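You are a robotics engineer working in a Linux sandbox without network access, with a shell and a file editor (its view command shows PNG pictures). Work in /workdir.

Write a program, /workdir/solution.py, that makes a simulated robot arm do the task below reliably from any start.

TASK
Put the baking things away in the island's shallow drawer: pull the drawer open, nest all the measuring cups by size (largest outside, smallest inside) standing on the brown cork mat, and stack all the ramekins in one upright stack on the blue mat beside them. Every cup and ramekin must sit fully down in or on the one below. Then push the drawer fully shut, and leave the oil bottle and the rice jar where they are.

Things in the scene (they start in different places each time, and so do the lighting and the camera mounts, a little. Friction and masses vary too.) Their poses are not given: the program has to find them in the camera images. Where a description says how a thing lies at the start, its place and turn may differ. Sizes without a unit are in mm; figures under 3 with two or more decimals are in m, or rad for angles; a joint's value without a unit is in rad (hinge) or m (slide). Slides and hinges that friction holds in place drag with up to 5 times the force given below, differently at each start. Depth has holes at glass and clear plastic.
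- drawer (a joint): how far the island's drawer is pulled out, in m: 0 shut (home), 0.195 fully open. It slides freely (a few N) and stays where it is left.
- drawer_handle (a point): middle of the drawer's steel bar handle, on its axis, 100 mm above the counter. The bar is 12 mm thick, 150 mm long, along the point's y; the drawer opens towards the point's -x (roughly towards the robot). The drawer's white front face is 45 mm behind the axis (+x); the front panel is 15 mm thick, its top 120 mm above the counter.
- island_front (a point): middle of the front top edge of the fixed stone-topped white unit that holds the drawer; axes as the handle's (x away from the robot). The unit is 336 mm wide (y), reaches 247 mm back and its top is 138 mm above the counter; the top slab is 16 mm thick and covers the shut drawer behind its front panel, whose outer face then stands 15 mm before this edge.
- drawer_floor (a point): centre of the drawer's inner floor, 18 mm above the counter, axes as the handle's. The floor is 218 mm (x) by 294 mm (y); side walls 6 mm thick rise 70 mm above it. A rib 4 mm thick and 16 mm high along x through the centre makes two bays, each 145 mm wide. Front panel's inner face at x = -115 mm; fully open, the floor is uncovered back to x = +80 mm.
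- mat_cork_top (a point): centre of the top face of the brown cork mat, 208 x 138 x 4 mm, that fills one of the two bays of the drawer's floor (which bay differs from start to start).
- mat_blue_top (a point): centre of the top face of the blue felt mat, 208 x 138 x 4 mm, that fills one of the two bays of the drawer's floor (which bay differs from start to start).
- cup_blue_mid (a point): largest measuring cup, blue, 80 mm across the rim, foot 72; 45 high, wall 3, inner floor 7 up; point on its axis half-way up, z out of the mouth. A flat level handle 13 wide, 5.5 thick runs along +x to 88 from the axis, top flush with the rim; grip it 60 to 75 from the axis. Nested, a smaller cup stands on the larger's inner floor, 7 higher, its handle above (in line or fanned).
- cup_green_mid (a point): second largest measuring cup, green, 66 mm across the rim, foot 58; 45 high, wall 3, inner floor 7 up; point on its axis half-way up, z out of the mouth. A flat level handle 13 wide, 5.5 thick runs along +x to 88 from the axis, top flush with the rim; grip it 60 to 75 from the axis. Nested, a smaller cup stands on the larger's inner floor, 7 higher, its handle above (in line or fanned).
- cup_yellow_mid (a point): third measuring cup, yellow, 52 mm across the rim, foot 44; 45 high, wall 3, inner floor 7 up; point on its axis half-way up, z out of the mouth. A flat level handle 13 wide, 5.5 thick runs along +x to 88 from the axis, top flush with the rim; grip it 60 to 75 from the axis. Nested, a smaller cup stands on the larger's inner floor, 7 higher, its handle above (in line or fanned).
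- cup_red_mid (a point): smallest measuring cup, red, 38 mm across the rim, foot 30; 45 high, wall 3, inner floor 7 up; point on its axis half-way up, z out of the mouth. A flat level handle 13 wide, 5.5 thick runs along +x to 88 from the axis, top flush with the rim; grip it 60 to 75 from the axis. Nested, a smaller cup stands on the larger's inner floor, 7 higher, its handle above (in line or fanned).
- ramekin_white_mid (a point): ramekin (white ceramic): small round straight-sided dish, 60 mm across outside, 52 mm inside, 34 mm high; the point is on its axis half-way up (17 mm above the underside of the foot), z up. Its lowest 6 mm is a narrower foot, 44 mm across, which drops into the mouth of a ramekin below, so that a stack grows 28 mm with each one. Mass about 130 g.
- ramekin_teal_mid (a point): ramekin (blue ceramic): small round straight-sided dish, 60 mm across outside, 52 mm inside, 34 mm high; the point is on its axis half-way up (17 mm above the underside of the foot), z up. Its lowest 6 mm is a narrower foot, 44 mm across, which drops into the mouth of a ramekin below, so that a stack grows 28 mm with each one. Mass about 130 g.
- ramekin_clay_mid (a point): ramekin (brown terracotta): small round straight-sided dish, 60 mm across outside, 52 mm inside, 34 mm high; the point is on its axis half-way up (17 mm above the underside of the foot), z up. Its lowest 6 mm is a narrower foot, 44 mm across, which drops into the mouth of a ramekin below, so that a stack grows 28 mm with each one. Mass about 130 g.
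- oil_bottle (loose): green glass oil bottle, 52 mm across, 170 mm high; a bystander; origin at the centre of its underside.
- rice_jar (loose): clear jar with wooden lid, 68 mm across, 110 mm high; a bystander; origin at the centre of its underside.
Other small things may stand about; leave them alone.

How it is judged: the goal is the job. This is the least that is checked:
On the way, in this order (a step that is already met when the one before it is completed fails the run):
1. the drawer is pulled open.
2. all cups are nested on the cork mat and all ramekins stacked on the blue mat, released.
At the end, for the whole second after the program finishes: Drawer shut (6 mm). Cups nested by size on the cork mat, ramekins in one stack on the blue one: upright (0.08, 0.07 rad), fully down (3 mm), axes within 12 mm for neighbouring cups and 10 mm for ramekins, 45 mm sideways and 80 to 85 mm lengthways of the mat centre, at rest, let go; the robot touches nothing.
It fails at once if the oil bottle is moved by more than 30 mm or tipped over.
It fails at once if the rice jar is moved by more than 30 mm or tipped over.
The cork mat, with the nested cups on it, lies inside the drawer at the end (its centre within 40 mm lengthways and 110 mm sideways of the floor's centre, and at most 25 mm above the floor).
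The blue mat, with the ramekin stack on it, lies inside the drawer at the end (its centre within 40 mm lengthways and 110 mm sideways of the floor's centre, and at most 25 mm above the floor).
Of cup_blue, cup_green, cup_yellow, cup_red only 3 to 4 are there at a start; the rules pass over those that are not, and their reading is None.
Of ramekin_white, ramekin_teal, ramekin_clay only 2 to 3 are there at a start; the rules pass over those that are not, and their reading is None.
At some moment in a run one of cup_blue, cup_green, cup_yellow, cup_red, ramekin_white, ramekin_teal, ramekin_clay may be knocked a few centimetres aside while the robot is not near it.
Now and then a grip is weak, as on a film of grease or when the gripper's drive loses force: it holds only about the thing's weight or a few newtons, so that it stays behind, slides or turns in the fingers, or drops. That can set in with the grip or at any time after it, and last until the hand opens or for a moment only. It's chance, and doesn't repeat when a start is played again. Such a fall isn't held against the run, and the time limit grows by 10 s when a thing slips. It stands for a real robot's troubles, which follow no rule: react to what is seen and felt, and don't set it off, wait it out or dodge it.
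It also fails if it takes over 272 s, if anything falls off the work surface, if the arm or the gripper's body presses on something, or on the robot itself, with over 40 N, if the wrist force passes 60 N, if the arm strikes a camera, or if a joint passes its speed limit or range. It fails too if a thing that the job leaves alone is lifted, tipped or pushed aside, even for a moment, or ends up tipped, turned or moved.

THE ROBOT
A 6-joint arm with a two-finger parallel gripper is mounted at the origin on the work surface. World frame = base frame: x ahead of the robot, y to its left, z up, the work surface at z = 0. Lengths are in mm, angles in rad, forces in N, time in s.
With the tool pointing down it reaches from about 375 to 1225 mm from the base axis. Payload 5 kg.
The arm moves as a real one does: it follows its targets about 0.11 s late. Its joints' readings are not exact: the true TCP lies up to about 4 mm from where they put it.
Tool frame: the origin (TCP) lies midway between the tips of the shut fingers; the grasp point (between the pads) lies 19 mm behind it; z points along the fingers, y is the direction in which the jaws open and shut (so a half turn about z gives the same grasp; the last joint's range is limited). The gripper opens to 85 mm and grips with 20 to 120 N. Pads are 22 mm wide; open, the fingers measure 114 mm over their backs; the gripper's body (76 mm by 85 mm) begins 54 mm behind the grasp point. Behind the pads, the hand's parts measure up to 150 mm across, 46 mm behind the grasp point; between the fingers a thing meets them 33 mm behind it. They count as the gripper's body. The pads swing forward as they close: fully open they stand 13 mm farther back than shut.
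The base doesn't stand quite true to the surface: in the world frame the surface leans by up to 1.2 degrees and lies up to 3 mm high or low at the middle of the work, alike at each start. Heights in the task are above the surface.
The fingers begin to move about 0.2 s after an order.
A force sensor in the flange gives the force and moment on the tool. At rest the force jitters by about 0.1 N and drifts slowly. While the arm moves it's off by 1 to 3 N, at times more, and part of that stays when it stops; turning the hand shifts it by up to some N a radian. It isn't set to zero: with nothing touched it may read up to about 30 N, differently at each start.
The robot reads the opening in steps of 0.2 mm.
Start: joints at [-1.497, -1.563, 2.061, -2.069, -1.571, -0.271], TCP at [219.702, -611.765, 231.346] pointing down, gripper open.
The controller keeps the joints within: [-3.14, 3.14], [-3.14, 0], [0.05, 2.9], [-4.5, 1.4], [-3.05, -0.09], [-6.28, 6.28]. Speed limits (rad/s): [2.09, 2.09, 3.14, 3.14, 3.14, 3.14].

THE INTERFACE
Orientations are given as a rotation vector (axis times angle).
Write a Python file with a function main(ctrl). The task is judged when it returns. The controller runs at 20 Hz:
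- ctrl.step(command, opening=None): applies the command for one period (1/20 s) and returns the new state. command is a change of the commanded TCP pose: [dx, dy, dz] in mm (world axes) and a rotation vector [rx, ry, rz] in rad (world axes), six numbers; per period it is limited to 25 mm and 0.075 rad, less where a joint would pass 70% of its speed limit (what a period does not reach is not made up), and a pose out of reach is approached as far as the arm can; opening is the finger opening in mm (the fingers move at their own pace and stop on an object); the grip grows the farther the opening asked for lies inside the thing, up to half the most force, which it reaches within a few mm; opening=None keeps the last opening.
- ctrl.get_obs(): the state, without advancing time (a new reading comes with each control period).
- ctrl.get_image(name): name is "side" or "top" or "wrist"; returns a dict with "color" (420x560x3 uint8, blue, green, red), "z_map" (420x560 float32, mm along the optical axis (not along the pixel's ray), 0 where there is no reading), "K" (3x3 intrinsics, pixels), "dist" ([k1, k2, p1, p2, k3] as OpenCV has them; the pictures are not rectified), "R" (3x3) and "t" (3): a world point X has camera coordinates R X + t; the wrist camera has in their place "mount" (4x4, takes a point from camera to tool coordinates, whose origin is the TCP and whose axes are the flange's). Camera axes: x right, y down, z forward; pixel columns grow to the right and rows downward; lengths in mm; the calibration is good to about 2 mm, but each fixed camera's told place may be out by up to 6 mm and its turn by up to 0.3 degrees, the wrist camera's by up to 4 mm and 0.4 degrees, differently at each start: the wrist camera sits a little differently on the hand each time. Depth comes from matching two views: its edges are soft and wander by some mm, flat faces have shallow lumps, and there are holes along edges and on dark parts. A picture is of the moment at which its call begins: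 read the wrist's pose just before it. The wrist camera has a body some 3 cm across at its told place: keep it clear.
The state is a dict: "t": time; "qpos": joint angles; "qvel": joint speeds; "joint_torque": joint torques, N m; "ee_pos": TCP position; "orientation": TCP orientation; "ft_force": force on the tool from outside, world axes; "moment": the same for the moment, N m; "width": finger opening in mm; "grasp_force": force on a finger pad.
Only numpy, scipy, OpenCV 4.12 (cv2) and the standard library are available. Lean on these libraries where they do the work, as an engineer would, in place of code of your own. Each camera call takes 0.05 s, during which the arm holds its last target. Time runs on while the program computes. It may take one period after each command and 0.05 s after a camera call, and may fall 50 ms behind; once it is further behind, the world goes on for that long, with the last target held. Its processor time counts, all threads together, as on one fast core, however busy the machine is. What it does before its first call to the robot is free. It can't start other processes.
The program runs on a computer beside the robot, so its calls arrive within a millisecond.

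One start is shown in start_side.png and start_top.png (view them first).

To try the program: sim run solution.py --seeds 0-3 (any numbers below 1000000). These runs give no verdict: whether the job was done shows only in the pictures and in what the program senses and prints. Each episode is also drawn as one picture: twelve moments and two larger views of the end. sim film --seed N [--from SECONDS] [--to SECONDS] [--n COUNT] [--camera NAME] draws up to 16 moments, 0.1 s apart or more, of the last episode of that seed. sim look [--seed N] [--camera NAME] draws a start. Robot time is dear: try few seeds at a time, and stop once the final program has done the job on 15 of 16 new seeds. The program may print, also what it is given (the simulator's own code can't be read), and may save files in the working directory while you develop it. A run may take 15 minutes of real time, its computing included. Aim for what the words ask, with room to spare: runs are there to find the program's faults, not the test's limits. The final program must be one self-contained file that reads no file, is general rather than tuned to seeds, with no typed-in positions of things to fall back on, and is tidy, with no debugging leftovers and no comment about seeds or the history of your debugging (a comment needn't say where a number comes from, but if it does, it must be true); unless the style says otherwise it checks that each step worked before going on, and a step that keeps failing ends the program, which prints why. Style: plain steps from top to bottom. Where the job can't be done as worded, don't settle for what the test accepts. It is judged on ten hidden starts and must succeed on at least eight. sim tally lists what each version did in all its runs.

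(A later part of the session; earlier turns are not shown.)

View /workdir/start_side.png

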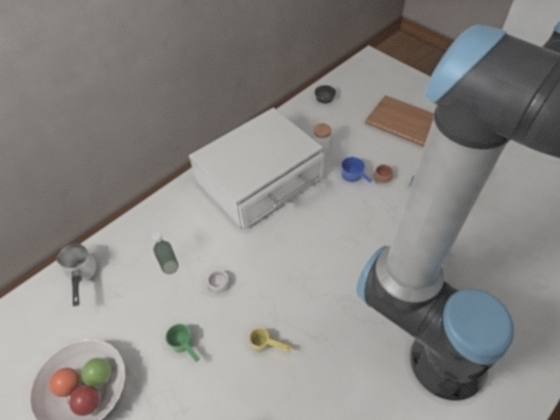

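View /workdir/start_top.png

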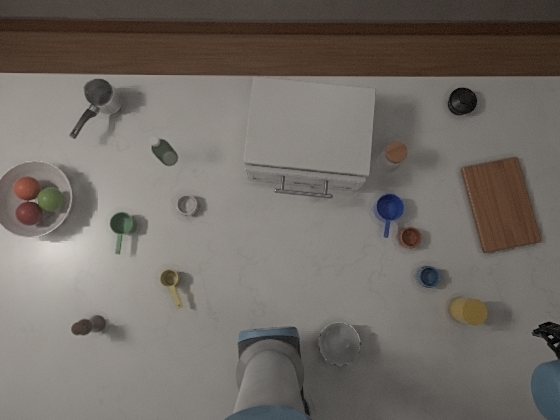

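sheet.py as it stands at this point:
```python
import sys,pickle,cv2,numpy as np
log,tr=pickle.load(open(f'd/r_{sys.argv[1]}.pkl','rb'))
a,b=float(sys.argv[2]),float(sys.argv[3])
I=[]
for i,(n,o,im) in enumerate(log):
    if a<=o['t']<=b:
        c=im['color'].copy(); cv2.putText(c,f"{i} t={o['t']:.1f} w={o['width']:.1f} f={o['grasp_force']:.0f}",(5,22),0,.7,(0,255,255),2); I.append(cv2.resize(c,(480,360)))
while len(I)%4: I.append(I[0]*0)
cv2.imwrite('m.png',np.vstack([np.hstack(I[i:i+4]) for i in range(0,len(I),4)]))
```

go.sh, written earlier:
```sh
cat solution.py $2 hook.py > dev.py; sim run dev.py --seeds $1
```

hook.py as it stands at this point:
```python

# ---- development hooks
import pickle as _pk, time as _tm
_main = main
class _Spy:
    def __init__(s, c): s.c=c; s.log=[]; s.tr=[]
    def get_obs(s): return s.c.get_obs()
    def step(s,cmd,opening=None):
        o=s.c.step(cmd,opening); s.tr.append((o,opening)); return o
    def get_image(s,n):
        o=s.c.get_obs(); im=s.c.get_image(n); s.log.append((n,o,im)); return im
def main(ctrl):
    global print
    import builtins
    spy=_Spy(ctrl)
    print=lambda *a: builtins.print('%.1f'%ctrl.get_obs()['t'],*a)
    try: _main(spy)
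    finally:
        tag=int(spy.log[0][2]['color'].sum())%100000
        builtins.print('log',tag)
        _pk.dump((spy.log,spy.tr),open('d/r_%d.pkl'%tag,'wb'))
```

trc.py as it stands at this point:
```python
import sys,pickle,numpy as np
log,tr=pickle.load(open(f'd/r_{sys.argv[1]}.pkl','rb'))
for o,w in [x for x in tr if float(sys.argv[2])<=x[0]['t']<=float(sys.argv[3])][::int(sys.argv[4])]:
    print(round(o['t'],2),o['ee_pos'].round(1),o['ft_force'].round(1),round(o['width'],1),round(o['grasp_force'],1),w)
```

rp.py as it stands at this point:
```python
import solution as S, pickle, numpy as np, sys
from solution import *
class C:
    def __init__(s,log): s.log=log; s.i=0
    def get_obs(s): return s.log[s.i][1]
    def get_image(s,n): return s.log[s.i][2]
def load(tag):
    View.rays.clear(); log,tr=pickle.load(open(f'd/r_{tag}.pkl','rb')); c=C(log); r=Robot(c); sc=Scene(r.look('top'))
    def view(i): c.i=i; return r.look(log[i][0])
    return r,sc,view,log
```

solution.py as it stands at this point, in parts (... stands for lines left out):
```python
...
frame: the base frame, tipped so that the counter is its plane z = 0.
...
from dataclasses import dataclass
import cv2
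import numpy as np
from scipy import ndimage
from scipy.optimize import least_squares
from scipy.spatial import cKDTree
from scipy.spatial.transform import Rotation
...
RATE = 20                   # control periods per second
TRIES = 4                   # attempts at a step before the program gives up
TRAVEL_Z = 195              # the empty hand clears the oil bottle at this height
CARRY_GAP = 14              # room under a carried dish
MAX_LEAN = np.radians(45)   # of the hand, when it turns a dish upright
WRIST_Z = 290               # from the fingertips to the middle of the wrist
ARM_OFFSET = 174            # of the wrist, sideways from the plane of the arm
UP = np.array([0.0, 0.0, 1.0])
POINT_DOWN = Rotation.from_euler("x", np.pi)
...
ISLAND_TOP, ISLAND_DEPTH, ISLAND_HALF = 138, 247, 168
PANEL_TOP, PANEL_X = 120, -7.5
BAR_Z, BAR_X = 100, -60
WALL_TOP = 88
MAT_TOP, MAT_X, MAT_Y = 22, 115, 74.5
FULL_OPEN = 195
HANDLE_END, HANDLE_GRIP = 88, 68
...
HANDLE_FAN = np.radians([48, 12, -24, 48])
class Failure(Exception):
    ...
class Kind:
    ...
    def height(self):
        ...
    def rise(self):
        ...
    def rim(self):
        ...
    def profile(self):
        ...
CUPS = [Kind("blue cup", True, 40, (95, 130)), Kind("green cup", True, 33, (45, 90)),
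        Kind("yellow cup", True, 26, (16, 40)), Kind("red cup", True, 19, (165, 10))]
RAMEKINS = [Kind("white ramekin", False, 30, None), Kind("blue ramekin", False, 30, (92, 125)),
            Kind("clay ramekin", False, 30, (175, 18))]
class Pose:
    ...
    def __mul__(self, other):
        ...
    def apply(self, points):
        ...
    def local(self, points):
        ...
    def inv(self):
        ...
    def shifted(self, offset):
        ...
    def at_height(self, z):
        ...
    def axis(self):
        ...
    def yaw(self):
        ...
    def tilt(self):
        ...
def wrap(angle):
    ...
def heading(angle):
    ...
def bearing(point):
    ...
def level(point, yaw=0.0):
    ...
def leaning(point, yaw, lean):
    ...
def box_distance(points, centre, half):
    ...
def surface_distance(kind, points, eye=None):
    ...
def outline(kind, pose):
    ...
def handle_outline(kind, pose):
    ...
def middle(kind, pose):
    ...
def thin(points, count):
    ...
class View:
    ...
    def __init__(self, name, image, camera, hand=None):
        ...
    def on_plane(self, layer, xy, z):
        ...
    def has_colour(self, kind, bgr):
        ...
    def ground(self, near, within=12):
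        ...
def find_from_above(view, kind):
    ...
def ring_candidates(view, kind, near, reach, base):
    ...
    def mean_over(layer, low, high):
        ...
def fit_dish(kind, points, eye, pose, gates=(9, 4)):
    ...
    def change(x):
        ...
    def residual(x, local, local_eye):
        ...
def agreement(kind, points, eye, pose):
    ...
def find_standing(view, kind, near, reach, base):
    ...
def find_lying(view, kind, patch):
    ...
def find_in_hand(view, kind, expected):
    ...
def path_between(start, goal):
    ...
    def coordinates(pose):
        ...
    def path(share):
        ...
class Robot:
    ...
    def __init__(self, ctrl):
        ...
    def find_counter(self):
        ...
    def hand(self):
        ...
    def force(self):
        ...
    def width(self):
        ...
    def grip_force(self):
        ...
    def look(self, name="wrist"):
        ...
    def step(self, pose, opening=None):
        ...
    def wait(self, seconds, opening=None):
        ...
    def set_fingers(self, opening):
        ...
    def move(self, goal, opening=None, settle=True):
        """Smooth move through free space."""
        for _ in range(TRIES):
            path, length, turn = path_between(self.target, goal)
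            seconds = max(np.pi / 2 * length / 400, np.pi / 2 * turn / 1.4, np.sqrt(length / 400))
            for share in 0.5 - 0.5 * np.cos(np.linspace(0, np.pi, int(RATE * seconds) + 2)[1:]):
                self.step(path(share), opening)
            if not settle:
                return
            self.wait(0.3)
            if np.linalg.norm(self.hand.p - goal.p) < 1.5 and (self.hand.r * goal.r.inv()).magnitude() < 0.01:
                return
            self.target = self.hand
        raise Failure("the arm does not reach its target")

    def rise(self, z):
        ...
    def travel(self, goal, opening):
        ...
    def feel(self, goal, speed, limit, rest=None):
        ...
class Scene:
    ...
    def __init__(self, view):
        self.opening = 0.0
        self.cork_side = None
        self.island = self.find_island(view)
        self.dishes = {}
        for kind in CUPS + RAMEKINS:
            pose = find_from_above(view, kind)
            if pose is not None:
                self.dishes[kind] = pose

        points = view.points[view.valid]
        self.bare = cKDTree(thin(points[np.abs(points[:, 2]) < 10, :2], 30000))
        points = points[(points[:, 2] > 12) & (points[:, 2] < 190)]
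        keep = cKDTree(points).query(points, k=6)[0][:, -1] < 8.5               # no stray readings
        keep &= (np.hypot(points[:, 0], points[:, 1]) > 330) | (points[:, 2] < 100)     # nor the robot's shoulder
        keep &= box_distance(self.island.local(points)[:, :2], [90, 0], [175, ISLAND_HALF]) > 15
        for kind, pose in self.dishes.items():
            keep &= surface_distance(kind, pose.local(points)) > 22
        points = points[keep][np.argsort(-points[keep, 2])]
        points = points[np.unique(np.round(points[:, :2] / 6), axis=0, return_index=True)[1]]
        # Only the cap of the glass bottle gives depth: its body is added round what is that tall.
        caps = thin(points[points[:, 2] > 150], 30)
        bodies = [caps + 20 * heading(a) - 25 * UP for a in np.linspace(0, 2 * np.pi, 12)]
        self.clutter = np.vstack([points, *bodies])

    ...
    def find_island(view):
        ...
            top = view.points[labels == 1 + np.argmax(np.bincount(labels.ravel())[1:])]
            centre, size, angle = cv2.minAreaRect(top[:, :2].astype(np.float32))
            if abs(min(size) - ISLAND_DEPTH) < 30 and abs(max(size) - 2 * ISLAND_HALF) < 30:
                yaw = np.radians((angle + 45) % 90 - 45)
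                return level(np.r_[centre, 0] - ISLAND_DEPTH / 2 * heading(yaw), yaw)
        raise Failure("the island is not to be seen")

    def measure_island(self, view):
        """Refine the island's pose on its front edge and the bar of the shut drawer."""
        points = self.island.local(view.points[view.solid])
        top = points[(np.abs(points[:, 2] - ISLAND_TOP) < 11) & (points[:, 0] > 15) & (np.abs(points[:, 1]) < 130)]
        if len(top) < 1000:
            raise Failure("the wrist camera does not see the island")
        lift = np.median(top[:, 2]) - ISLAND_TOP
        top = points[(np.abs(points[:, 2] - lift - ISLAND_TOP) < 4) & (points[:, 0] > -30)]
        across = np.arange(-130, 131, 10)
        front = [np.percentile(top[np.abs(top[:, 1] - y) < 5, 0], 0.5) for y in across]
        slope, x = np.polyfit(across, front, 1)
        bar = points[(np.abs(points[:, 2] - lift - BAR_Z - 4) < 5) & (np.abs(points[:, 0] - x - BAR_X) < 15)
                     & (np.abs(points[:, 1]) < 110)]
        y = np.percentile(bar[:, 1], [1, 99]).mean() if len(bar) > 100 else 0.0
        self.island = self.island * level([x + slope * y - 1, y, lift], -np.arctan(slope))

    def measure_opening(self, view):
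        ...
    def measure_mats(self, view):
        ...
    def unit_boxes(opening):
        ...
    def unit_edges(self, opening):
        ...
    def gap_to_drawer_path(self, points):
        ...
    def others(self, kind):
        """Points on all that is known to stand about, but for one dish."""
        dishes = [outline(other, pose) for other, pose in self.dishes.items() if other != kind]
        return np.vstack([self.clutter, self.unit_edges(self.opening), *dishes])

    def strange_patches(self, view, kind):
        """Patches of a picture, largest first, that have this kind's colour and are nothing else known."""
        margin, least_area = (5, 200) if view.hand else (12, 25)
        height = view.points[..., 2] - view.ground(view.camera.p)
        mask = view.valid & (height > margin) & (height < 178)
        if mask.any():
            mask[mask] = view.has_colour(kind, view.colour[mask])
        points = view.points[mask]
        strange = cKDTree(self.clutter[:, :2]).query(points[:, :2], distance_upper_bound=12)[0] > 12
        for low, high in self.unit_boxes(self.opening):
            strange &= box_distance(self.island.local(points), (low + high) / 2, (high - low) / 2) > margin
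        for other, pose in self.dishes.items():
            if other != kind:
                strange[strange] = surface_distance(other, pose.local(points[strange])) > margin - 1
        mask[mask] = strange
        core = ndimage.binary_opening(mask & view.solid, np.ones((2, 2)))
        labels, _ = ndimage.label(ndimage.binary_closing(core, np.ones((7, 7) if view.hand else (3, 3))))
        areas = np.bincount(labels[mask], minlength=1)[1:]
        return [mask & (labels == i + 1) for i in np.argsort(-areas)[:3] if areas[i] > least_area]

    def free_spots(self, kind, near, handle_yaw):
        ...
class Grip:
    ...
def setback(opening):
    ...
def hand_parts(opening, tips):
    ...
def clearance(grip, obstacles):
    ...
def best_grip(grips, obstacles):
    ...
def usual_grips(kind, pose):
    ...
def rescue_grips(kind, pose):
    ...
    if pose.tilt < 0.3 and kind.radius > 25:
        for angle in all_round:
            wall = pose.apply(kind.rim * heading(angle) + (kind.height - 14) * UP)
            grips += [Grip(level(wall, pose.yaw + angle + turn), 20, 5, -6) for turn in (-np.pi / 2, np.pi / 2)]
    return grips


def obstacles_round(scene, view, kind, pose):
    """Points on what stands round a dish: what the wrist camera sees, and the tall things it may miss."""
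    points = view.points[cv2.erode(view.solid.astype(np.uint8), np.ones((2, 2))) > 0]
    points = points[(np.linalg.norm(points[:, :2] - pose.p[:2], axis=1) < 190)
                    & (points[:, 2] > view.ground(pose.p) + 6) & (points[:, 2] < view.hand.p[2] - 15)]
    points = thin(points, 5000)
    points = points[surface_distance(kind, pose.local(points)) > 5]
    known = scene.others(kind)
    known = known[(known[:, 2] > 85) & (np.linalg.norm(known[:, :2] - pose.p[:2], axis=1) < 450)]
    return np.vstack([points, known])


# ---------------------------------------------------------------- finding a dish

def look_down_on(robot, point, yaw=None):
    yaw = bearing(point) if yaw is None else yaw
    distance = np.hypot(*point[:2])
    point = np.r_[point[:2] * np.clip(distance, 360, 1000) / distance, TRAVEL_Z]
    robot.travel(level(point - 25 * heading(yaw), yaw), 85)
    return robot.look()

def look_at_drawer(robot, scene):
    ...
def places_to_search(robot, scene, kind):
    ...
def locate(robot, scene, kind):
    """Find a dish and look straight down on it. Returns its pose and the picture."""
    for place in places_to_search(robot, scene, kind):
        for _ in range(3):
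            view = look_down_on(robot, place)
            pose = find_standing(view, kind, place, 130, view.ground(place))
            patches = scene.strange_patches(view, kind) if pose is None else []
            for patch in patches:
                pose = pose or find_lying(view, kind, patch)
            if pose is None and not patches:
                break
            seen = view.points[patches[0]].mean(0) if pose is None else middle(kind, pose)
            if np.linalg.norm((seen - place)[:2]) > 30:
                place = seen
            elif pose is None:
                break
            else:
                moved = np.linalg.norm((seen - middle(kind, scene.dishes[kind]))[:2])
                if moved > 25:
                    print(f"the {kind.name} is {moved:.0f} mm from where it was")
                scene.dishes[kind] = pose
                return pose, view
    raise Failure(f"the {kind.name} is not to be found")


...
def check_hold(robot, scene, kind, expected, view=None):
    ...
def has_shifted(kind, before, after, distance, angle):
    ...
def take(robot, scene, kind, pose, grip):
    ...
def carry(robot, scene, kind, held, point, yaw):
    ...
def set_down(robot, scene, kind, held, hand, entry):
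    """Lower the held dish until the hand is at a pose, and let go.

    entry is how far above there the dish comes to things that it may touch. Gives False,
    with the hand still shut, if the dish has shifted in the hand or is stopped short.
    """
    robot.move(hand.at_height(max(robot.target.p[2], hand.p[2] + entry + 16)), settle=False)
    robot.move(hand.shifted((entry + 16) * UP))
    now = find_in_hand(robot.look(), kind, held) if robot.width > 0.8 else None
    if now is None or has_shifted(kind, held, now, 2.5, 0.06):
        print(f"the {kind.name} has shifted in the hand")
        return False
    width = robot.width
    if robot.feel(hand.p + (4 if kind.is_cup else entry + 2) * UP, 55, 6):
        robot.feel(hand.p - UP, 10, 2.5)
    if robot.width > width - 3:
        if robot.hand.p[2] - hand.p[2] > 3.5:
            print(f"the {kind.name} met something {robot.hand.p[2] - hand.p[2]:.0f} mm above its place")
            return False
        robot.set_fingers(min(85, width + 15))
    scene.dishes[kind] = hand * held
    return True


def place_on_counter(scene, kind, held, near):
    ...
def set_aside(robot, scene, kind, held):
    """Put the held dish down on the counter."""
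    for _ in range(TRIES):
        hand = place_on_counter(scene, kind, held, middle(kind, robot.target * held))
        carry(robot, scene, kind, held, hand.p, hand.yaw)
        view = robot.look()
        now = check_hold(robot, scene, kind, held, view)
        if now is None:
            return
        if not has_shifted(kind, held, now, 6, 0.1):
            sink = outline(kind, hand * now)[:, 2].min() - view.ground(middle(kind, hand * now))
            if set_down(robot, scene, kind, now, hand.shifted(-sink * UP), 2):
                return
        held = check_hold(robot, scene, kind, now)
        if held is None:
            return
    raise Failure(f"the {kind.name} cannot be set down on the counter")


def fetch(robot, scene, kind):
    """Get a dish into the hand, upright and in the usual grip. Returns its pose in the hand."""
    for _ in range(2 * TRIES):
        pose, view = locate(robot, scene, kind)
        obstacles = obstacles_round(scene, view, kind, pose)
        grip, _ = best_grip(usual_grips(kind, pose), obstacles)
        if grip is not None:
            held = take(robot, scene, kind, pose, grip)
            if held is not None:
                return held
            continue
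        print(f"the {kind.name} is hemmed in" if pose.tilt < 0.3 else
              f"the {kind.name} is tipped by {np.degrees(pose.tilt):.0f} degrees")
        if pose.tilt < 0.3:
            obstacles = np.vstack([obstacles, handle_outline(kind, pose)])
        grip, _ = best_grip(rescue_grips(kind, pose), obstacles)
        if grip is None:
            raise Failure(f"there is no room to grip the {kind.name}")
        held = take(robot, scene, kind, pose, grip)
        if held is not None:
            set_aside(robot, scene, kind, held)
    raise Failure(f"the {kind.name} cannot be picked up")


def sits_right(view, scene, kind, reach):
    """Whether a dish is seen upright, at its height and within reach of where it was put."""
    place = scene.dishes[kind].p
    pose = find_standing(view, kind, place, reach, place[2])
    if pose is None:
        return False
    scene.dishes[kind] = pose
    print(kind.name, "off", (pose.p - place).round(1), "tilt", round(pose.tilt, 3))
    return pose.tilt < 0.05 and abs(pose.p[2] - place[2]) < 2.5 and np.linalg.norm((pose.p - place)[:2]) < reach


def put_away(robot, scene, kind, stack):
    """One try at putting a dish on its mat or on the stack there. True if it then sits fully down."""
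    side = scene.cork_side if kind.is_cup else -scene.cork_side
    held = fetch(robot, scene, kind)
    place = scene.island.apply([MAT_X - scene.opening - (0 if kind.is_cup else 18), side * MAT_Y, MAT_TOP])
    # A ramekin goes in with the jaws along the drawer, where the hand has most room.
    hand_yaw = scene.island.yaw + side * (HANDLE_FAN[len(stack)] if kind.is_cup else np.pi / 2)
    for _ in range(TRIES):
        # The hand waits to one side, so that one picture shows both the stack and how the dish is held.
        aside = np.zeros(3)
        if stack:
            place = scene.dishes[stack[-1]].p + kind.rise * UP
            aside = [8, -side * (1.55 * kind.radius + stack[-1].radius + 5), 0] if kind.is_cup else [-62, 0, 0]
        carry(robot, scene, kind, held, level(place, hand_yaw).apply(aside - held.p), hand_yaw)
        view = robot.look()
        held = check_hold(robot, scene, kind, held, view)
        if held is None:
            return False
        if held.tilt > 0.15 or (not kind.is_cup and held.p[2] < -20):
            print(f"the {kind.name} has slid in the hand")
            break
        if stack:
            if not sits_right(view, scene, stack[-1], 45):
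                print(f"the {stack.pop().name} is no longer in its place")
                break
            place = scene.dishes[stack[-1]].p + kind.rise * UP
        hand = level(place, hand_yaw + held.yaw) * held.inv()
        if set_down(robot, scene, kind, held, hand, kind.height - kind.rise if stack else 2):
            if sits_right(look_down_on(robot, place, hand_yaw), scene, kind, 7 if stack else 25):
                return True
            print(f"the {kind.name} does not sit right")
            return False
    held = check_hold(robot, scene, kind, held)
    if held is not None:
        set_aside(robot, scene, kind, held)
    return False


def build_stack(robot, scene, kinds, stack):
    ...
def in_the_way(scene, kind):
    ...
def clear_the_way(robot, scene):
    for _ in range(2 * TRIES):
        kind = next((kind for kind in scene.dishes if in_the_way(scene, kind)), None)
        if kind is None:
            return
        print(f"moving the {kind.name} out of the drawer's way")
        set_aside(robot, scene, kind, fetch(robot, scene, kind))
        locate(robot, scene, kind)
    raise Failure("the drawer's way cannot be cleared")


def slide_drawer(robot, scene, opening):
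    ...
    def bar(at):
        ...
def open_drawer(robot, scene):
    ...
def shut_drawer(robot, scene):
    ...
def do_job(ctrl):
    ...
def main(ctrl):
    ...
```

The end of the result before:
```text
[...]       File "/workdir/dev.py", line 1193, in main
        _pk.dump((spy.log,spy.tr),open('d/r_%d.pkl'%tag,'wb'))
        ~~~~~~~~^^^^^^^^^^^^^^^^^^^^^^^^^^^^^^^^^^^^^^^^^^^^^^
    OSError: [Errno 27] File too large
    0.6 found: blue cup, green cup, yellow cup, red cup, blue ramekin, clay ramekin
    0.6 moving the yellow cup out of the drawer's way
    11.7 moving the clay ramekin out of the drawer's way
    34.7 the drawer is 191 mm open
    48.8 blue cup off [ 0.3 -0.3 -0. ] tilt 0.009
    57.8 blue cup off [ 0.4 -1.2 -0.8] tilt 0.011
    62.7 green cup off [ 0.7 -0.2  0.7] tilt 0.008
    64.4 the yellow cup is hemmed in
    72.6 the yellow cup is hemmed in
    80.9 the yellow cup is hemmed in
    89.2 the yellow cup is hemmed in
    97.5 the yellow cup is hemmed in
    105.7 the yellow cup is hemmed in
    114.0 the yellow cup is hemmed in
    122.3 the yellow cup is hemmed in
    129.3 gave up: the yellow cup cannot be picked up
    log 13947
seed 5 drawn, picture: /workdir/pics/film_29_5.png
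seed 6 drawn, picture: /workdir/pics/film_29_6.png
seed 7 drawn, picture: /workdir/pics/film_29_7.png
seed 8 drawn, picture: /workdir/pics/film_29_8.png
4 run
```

```bash
cd /workdir; rm d/r_39969.pkl d/r_11998.pkl d/r_25613.pkl d/r_13947.pkl d/r_4439.pkl d/r_12555.pkl d/r_20592.pkl d/r_80910.pkl; df -h . | tail -1
python3 - <<'E'
s=open('hook.py').read()
s=s.replace("""        _pk.dump((spy.log,spy.tr),open('d/r_%d.pkl'%tag,'wb'))""","""        _pk.dump((len(spy.log),spy.tr),open('d/r_%d.pkl'%tag,'wb'))
        for i in range(0,len(spy.log),15): _pk.dump(spy.log[i:i+15],open('d/r_%d_%d.pkl'%(tag,i),'wb'))""")
open('hook.py','w').write(s)
open('ld.py','w').write('''import pickle
def rd(tag):
    n,tr=pickle.load(open(f'd/r_{tag}.pkl','rb'))
    return sum((pickle.load(open(f'd/r_{tag}_{i}.pkl','rb')) for i in range(0,n,15)),[]),tr
''')
for f in ('sheet.py','trc.py'):
    s=open(f).read().replace("pickle.load(open(f'd/r_{sys.argv[1]}.pkl','rb'))","__import__('ld').rd(sys.argv[1])"); open(f,'w').write(s)
open('rp.py','w').write('''import solution as S, pickle, numpy as np, sys
from solution import *
from ld import rd
K={k.name:k for k in CUPS+RAMEKINS}
class C:
    def __init__(s,log): s.log=log; s.i=0
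    def get_obs(s): return s.log[s.i][1]
    def get_image(s,n): s.i+=1; return s.log[s.i-1][2]
def load(tag):
    View.rays.clear(); log,tr=rd(tag); c=C(log); r=Robot(c); sc=Scene(r.look('top'))
    def view(i): c.i=i; return r.look(log[i][0])
    return r,sc,view,log
''')
E
```

View /workdir/pics/film_29_8.png

```text
/dev/vda        252G  2.6G   79G   4% /
```

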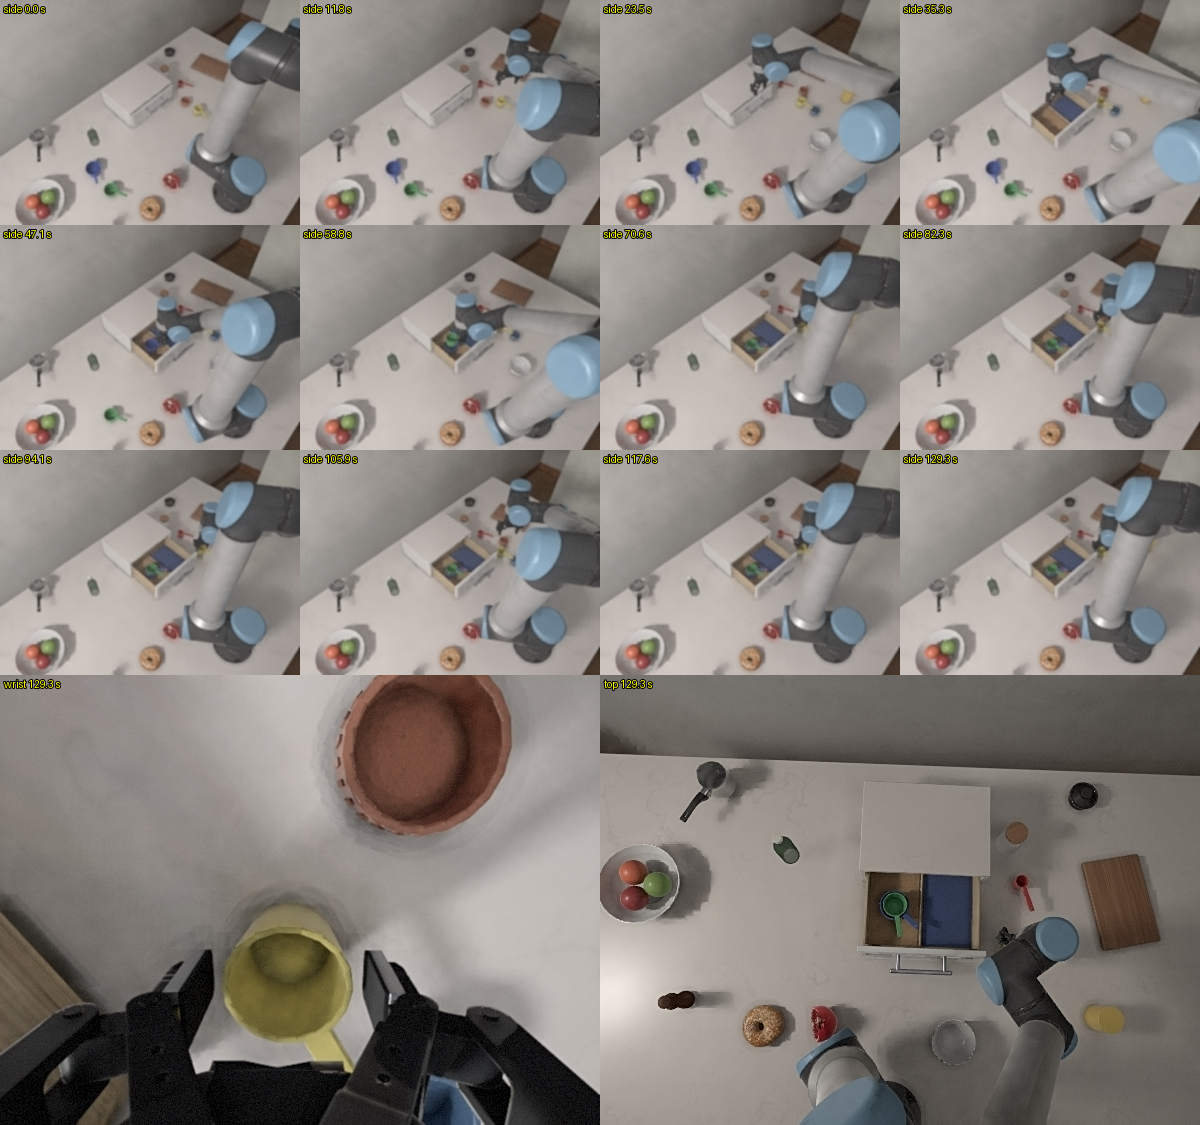

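```bash
cd /workdir; python3 - <<'E'
exec(open('ed.py').read())
between('''    points = view.points[cv2.erode(view.solid''','''    known = scene.others(kind)''','''    height = view.points[..., 2]
    raised = (view.solid & (np.linalg.norm(view.points[..., :2] - pose.p[:2], axis=2) < 190)
              & (height > view.ground(pose.p) + 6) & (height < view.hand.p[2] - 15))
    own = np.zeros_like(raised)
    own[raised] = surface_distance(kind, pose.local(view.points[raised])) < 3
    # The soft depth edge round the dish's outline belongs to the dish.
    own = ndimage.binary_dilation(own, np.ones((3, 3)), iterations=5)
    points = thin(view.points[ndimage.binary_opening(raised & ~own, np.ones((2, 2)))], 5000)
''')
save()
E
sh go.sh 7-8
```

```text
seed 7: ran (114.14 s, 0.84 s of it while the program computed)
  peaks (forces smoothed over 0.04 s; joint_speed as a share of its limit): {'wrist_N': 17.33, 'joint_speed': 0.62}
  printed:
    0.3 found: blue cup, green cup, red cup, blue ramekin, clay ramekin
    0.3 moving the clay ramekin out of the drawer's way
    26.6 the drawer is 191 mm open
    38.8 blue cup off [-0.1 -0.5  0.6] tilt 0.003
    47.4 blue cup off [0.4 1.3 0.3] tilt 0.004
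    52.2 green cup off [-0.1 -0.8 -0.3] tilt 0.01
    54.5 the red cup is 55 mm from where it was
    54.6 the red cup is hemmed in
    70.9 green cup off [-0.7  1.5  0.1] tilt 0.008
    75.6 red cup off [-0.2  0.2 -0.3] tilt 0.008
    87.6 blue ramekin off [ 0.2 -1.   0.4] tilt 0.006
    94.7 blue ramekin off [-0.3  0.3 -0.4] tilt 0.001
    99.0 clay ramekin off [ 0.1 -1.   0.5] tilt 0.009
    101.2 red cup off [ 1.9 -0.1  0.4] tilt 0.008
    101.2 clay ramekin off [ 0.3 -0.9 -0.1] tilt 0.009
    112.8 the drawer is shut to 1.2 mm
    112.8 done: everything is put away and the drawer is shut
    log 25613
seed 8: ran (219.54 s, 5.54 s of it while the program computed)
  peaks (forces smoothed over 0.04 s; joint_speed as a share of its limit): {'wrist_N': 16.84, 'joint_speed': 0.53}
  printed:
    0.3 found: blue cup, green cup, yellow cup, red cup, blue ramekin, clay ramekin
    0.3 moving the yellow cup out of the drawer's way
    11.3 moving the clay ramekin out of the drawer's way
    34.3 the drawer is 191 mm open
    48.5 blue cup off [ 0.4 -0.1 -0. ] tilt 0.006
    57.5 the blue cup is no longer in its place
    72.7 blue cup off [ 0.6  0.  -0.1] tilt 0.009
    79.6 the blue cup is no longer in its place
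    94.5 blue cup off [ 0.5 -0.1 -0.1] tilt 0.008
    101.4 the blue cup is no longer in its place
    117.0 blue cup off [ 0.5 -0.  -0.1] tilt 0.01
    124.0 the blue cup is no longer in its place
    139.1 blue cup off [0.6 0.  0. ] tilt 0.008
    146.1 blue cup off [ 0.1 -1.5 -0.8] tilt 0.011
    151.0 green cup off [ 0.5 -0.3  0.8] tilt 0.006
    152.8 the yellow cup is hemmed in
    161.0 the yellow cup is hemmed in
    169.4 the yellow cup is hemmed in
    177.8 the yellow cup is hemmed in
    186.1 the yellow cup is hemmed in
    194.4 the yellow cup is hemmed in
    202.7 the yellow cup is hemmed in
    211.0 the yellow cup is hemmed in
    218.1 gave up: the yellow cup cannot be picked up
    log 13947
seed 7 drawn, picture: /workdir/pics/film_31_7.png
seed 8 drawn, picture: /workdir/pics/film_31_8.png
2 run
```

```bash
cd /workdir; python3 sheet.py 13947 46 60; cp m.png m2.png; python3 sheet.py 13947 145 154;cp m.png m3.png; python3 sheet.py 25613 54 60; python3 -c "
import cv2,numpy as np
cv2.imwrite('m.png',np.vstack([cv2.imread(f) for f in ('m2.png','m3.png','m.png')]))"
```

View /workdir/m.png

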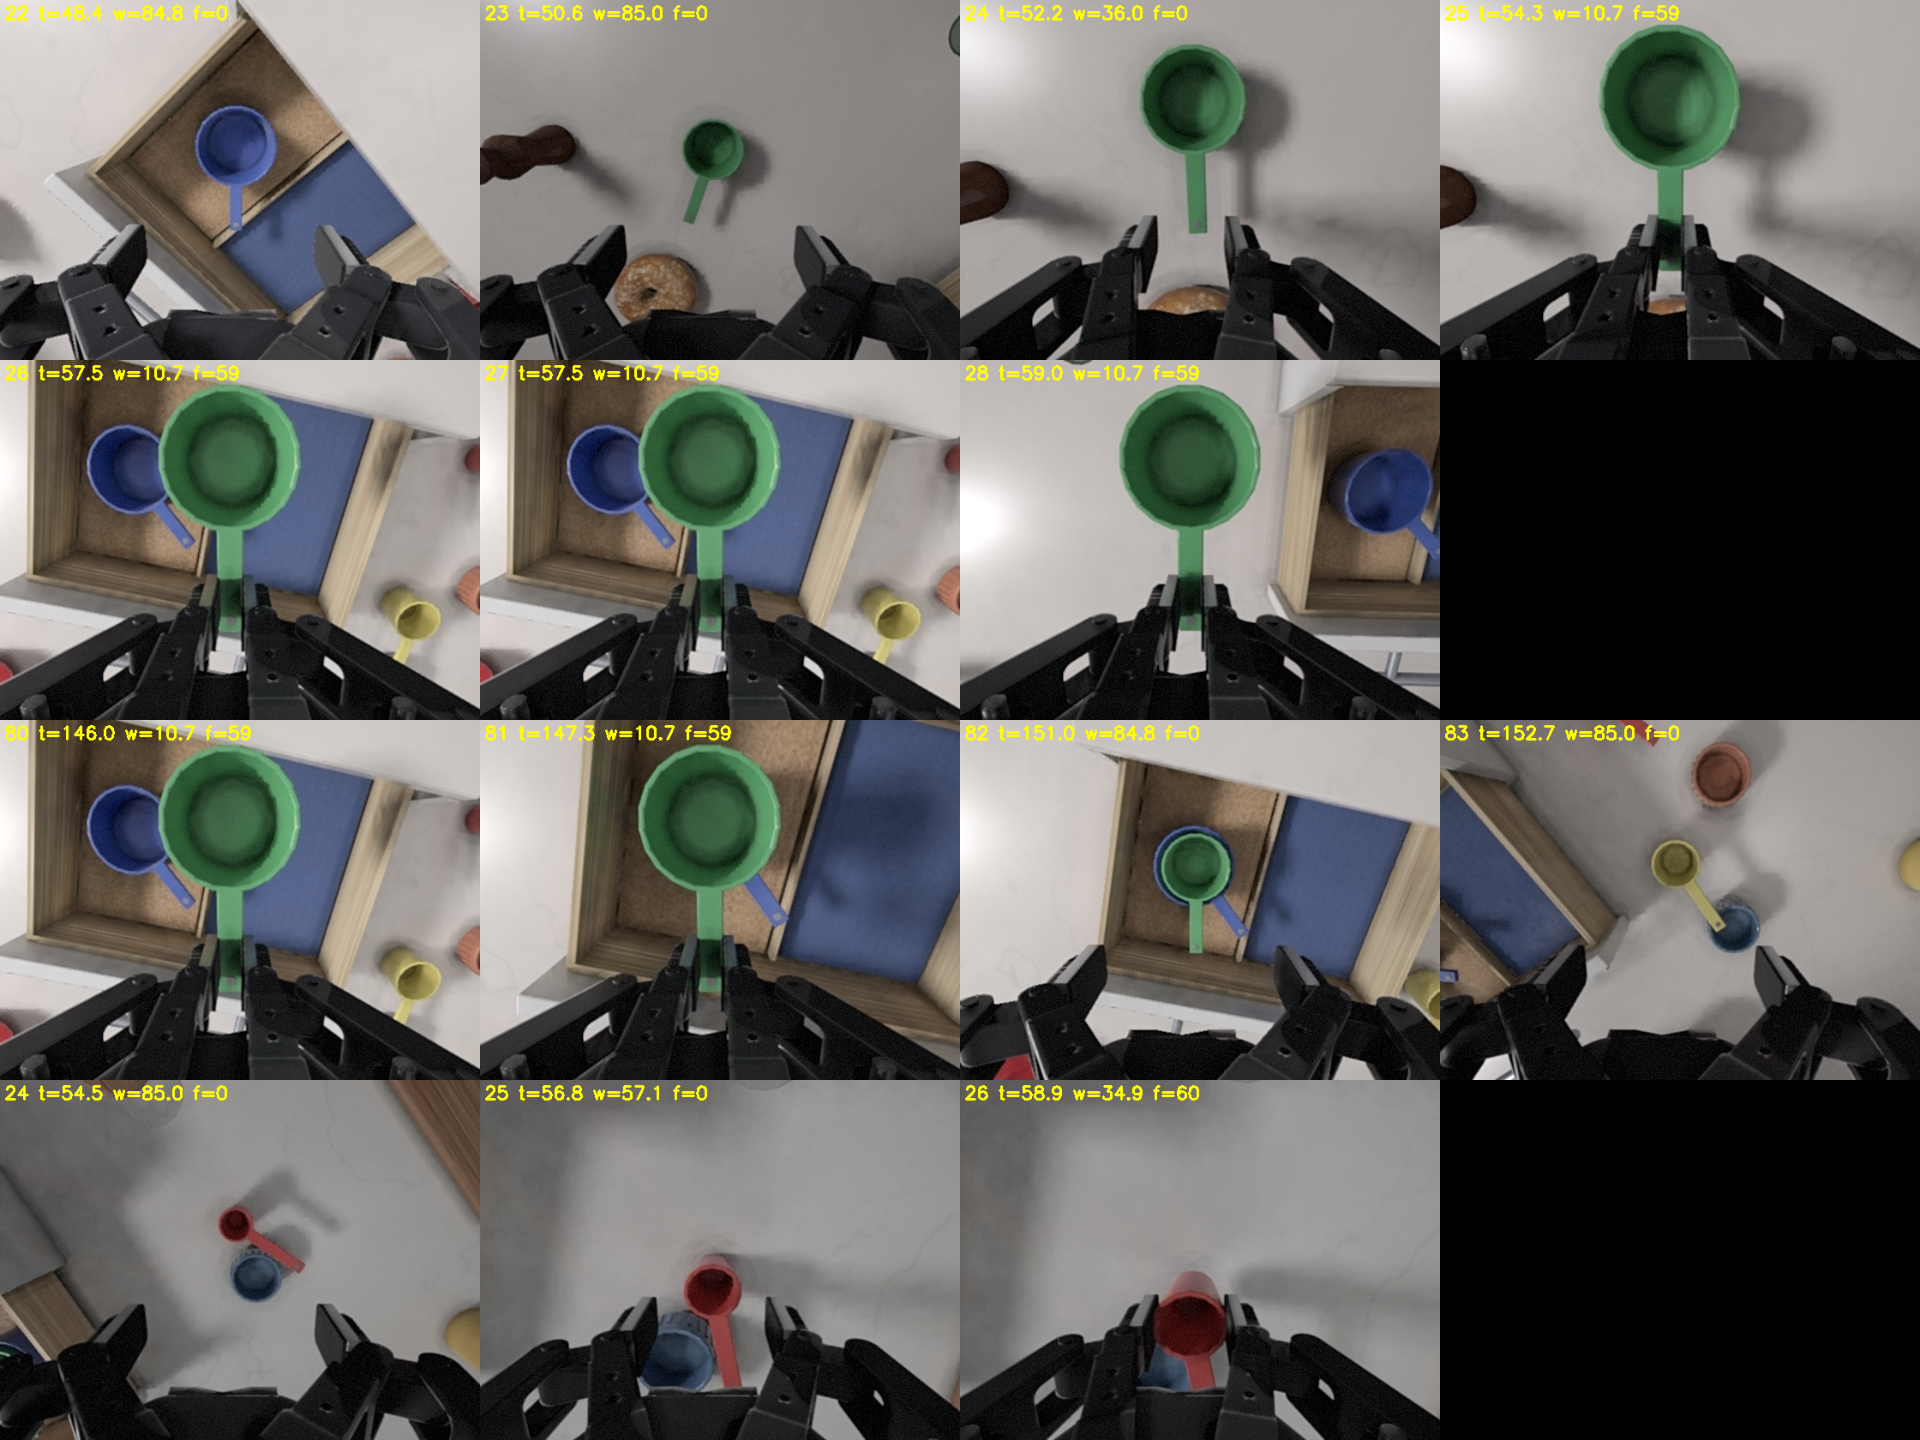

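```bash
cd /workdir; python3 - <<'E'
exec(open('ed.py').read())
rep('''        self.cork_side = None
''','''        self.cork_side = None
        self.just_seen = np.empty((0, 3))       # what stood round the dish that was last looked for
''')
rep('''    def measure_island(self''','''    def refresh(self, view, but=None):
        """Follow, in the top camera, dishes on the counter that have been knocked aside."""
        for kind, last in self.dishes.items():
            if kind != but and last.p[2] < 12:
                pose = find_from_above(view, kind)
                if pose is not None and 25 < np.linalg.norm(pose.p - last.p) < 100:
                    self.dishes[kind] = pose

    def measure_island(self''')
rep("np.vstack([self.clutter, self.unit_edges(self.opening), *dishes])","np.vstack([self.clutter, self.just_seen, self.unit_edges(self.opening), *dishes])")
between('def obstacles_round','    height = view.points','''def points_round(view, kind, pose):
    """Points on whatever the wrist camera sees standing round a dish."""
''')
between('''    points = thin(view.points[ndimage.binary_opening(raised''','''

# ---------------------------------------------------------------- finding''','''    return thin(view.points[ndimage.binary_opening(raised & ~own, np.ones((2, 2)))], 4000)
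''')
rep('''                scene.dishes[kind] = pose
                return pose, view
''','''                scene.dishes[kind], scene.just_seen = pose, points_round(view, kind, pose)
                return pose
''')
rep("Find a dish and look straight down on it. Returns its pose and the picture.","Find a dish, look straight down on it and return its pose.")
rep('''        pose, view = locate(robot, scene, kind)
        obstacles = obstacles_round(scene, view, kind, pose)
''','''        pose = locate(robot, scene, kind)
        known = scene.others(kind)
        # Low things are judged by the fresh picture; tall ones may reach out of it.
        tall = known[(known[:, 2] > 85) & (np.linalg.norm(known[:, :2] - pose.p[:2], axis=1) < 450)]
        obstacles = np.vstack([scene.just_seen, tall])
''')
rep('''    """Put the held dish down on the counter."""
''','''    """Put the held dish down on the counter."""
    scene.refresh(robot.look("top"), but=kind)
''')
rep('''    for _ in range(2 * TRIES):
        kind = next(''','''    for _ in range(2 * TRIES):
        scene.refresh(robot.look("top"))
        kind = next(''')
rep('''    robot.move(hand.at_height(max(robot.target.p[2], hand.p[2] + entry + 16)), settle=False)
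''','''    robot.rise(hand.p[2] + entry + 16)
    robot.move(hand.at_height(robot.target.p[2]), settle=False)
''')
rep('''    for _ in range(TRIES):
        # The hand waits''','''    for attempt in range(TRIES):
        # The hand waits''')
rep('''            aside = [8, -side * (1.55 * kind.radius + stack[-1].radius + 5), 0] if kind.is_cup else [-62, 0, 0]
''','''            room = 2 * kind.radius + stack[-1].radius + 8 if kind.is_cup else 65
            aside = (room + 12 * (attempt % 2)) * np.array([0.1, -side, 0] if kind.is_cup else [-1, 0, 0])
''')
rep('''            if not sits_right(view, scene, stack[-1], 45):
''','''            if not sits_right(view, scene, stack[-1], 45):
                if attempt == 0:
                    continue
''')
rep('''    scene.dishes[kind] = pose
    print(kind.name, "off", (pose.p - place).round(1), "tilt", round(pose.tilt, 3))
    return pose.tilt < 0.05 and abs(pose.p[2] - place[2]) < 2.5 and np.linalg.norm((pose.p - place)[:2]) < reach
''','''    print(kind.name, "off", (pose.p - place).round(1), "tilt", round(pose.tilt, 3))
    if pose.tilt > 0.05 or abs(pose.p[2] - place[2]) > 2.5 or np.linalg.norm((pose.p - place)[:2]) > reach:
        return False
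    scene.dishes[kind] = pose
    return True
''')
save()
E
cat > inject.py <<'E'

# ---- development only: emulate weak grips by loosening the fingers
_job = do_job
class _Weak:
    def __init__(s,c):
        s.c=c; s.rng=np.random.default_rng(int(c.get_obs()['ft_force'].sum()*1000)%9999+SALT); s.t0=None; s.plan=None; s.left=NFAULT; s.on=False
    def get_obs(s): return s.c.get_obs()
    def get_image(s,n): return s.c.get_image(n)
    def step(s,cmd,opening=None):
        o=s.c.get_obs()
        if opening is not None and opening>0: s.t0=None; s.plan=None; s.on=False
        elif s.t0 is None and o['grasp_force']>40:
            s.t0=o['t']; s.w=o['width']
            if s.left and s.rng.random()<(PRAM if s.w>40 else PCUP):
                s.plan=(s.rng.uniform(1.0,5.5), s.rng.choice([2.1,2.6,3.2] if s.w<40 else [3.0,3.4]), s.rng.choice([.5,1.0,9]))
        if s.plan and s.t0 is not None:
            dt=o['t']-s.t0-s.plan[0]
            if dt>0 and not s.on: s.on=True; s.left-=1; s.z=0; print('## inject',np.round(s.plan,2),o['ee_pos'].round())
            if s.on:
                s.z=s.z+1 if o['grasp_force']==0 else 0
                opening=s.w+s.plan[1]
                if dt>s.plan[2] or s.z>4: opening=0; s.plan=None; s.on=False
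        return s.c.step(cmd,opening)
def do_job(ctrl): _job(_Weak(ctrl))
E
(cat inject.py; echo "SALT=0;NFAULT=2;PRAM=.6;PCUP=.3") > inj.py; sh go.sh 8 | grep -v " off "; sh go.sh 9-11 inj.py| grep -v " off "
```

```text
seed 8: ran (161.04 s, 8.94 s of it while the program computed)
  peaks (forces smoothed over 0.04 s; joint_speed as a share of its limit): {'wrist_N': 17.12, 'joint_speed': 0.48}
  printed:
    0.3 found: blue cup, green cup, yellow cup, red cup, blue ramekin, clay ramekin
    0.4 moving the yellow cup out of the drawer's way
    11.6 moving the clay ramekin out of the drawer's way
    35.0 the drawer is 191 mm open
    64.9 the yellow cup is hemmed in
    80.9 the yellow cup has shifted in the hand
    83.6 the yellow cup has shifted in the hand
    86.0 the yellow cup has shifted in the hand
    88.6 the yellow cup has shifted in the hand
    89.2 the yellow cup slipped from the hand
    97.1 the grip on the yellow cup did not hold
    105.7 the grip on the yellow cup did not hold
    114.6 the grip on the yellow cup did not hold
    123.4 the grip on the yellow cup did not hold
    132.1 the grip on the yellow cup did not hold
    141.1 the grip on the yellow cup did not hold
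    149.9 the grip on the yellow cup did not hold
    159.1 the grip on the yellow cup did not hold
    159.6 gave up: the yellow cup cannot be picked up
    log 13947
seed 8 drawn, picture: /workdir/pics/film_32_8.png
1 run
seed 9: ran (148.83 s, 7.73 s of it while the program computed)
  peaks (forces smoothed over 0.04 s; joint_speed as a share of its limit): {'wrist_N': 17.22, 'joint_speed': 0.58}
  printed:
    0.3 found: blue cup, green cup, yellow cup, red cup, white ramekin, blue ramekin, clay ramekin
    0.4 moving the white ramekin out of the drawer's way
    26.9 the drawer is 190 mm open
    34.5 ## inject [1.87 3.2  9.  ] [556. 399. 183.]
    36.1 the blue cup slipped from the hand
    38.5 the blue cup is 54 mm from where it was
    72.6 the yellow cup has shifted in the hand
    75.3 the yellow cup has shifted in the hand
    77.8 the yellow cup has shifted in the hand
    80.3 the yellow cup has shifted in the hand
    80.8 the yellow cup slipped from the hand
    88.7 the grip on the yellow cup did not hold
    97.0 the grip on the yellow cup did not hold
    105.3 the grip on the yellow cup did not hold
    113.7 the grip on the yellow cup did not hold
    121.9 the grip on the yellow cup did not hold
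    130.3 the grip on the yellow cup did not hold
    138.5 the grip on the yellow cup did not hold
    146.9 the grip on the yellow cup did not hold
    147.4 gave up: the yellow cup cannot be picked up
    log 63992
seed 10: ran (149.1 s, 1.2 s of it while the program computed)
  peaks (forces smoothed over 0.04 s; joint_speed as a share of its limit): {'wrist_N': 24.84, 'joint_speed': 0.65}
  printed:
    0.4 found: green cup, yellow cup, red cup, white ramekin, blue ramekin, clay ramekin
    0.4 moving the yellow cup out of the drawer's way
    8.7 ## inject [2.77 3.2  0.5 ] [ 374. -298.   57.]
    25.3 the drawer is 193 mm open
    46.0 ## inject [3.4 2.1 1. ] [508. -62. 171.]
    46.8 the yellow cup has shifted in the hand
    47.7 the yellow cup has slid in the hand
    66.2 the yellow cup met something 51 mm above its place
    69.2 the yellow cup met something 51 mm above its place
    72.1 the yellow cup met something 51 mm above its place
    75.2 the yellow cup met something 51 mm above its place
    88.7 the yellow cup met something 51 mm above its place
    91.8 the yellow cup met something 51 mm above its place
    94.7 the yellow cup met something 51 mm above its place
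    97.7 the yellow cup met something 51 mm above its place
    111.6 the yellow cup met something 51 mm above its place
    114.6 the yellow cup met something 51 mm above its place
    117.5 the yellow cup met something 51 mm above its place
    120.5 the yellow cup met something 50 mm above its place
    134.1 the yellow cup met something 51 mm above its place
    137.2 the yellow cup met something 51 mm above its place
    140.2 the yellow cup met something 51 mm above its place
    143.2 the yellow cup met something 51 mm above its place
    147.6 gave up: the yellow cup cannot be put away
    log 54489
seed 11: ran (130.49 s, 7.94 s of it while the program computed)
  peaks (forces smoothed over 0.04 s; joint_speed as a share of its limit): {'wrist_N': 4.22, 'joint_speed': 0.46}
  printed:
    0.4 found: blue cup, green cup, yellow cup, red cup, white ramekin, clay ramekin
    15.6 the drawer is 193 mm open
    51.5 the yellow cup has shifted in the hand
    54.2 the yellow cup has shifted in the hand
    56.7 the yellow cup has shifted in the hand
    59.3 the yellow cup has shifted in the hand
    59.9 the yellow cup slipped from the hand
    68.3 the grip on the yellow cup did not hold
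    77.0 the grip on the yellow cup did not hold
    85.8 the grip on the yellow cup did not hold
    94.4 the grip on the yellow cup did not hold
    102.9 the grip on the yellow cup did not hold
    111.4 the grip on the yellow cup did not hold
    120.1 the grip on the yellow cup did not hold
    128.6 the grip on the yellow cup did not hold
    129.1 gave up: the yellow cup cannot be picked up
    log 18192
seed 9 drawn, picture: /workdir/pics/film_35_9.png
seed 10 drawn, picture: /workdir/pics/film_35_10.png
seed 11 drawn, picture: /workdir/pics/film_35_11.png
3 run
```

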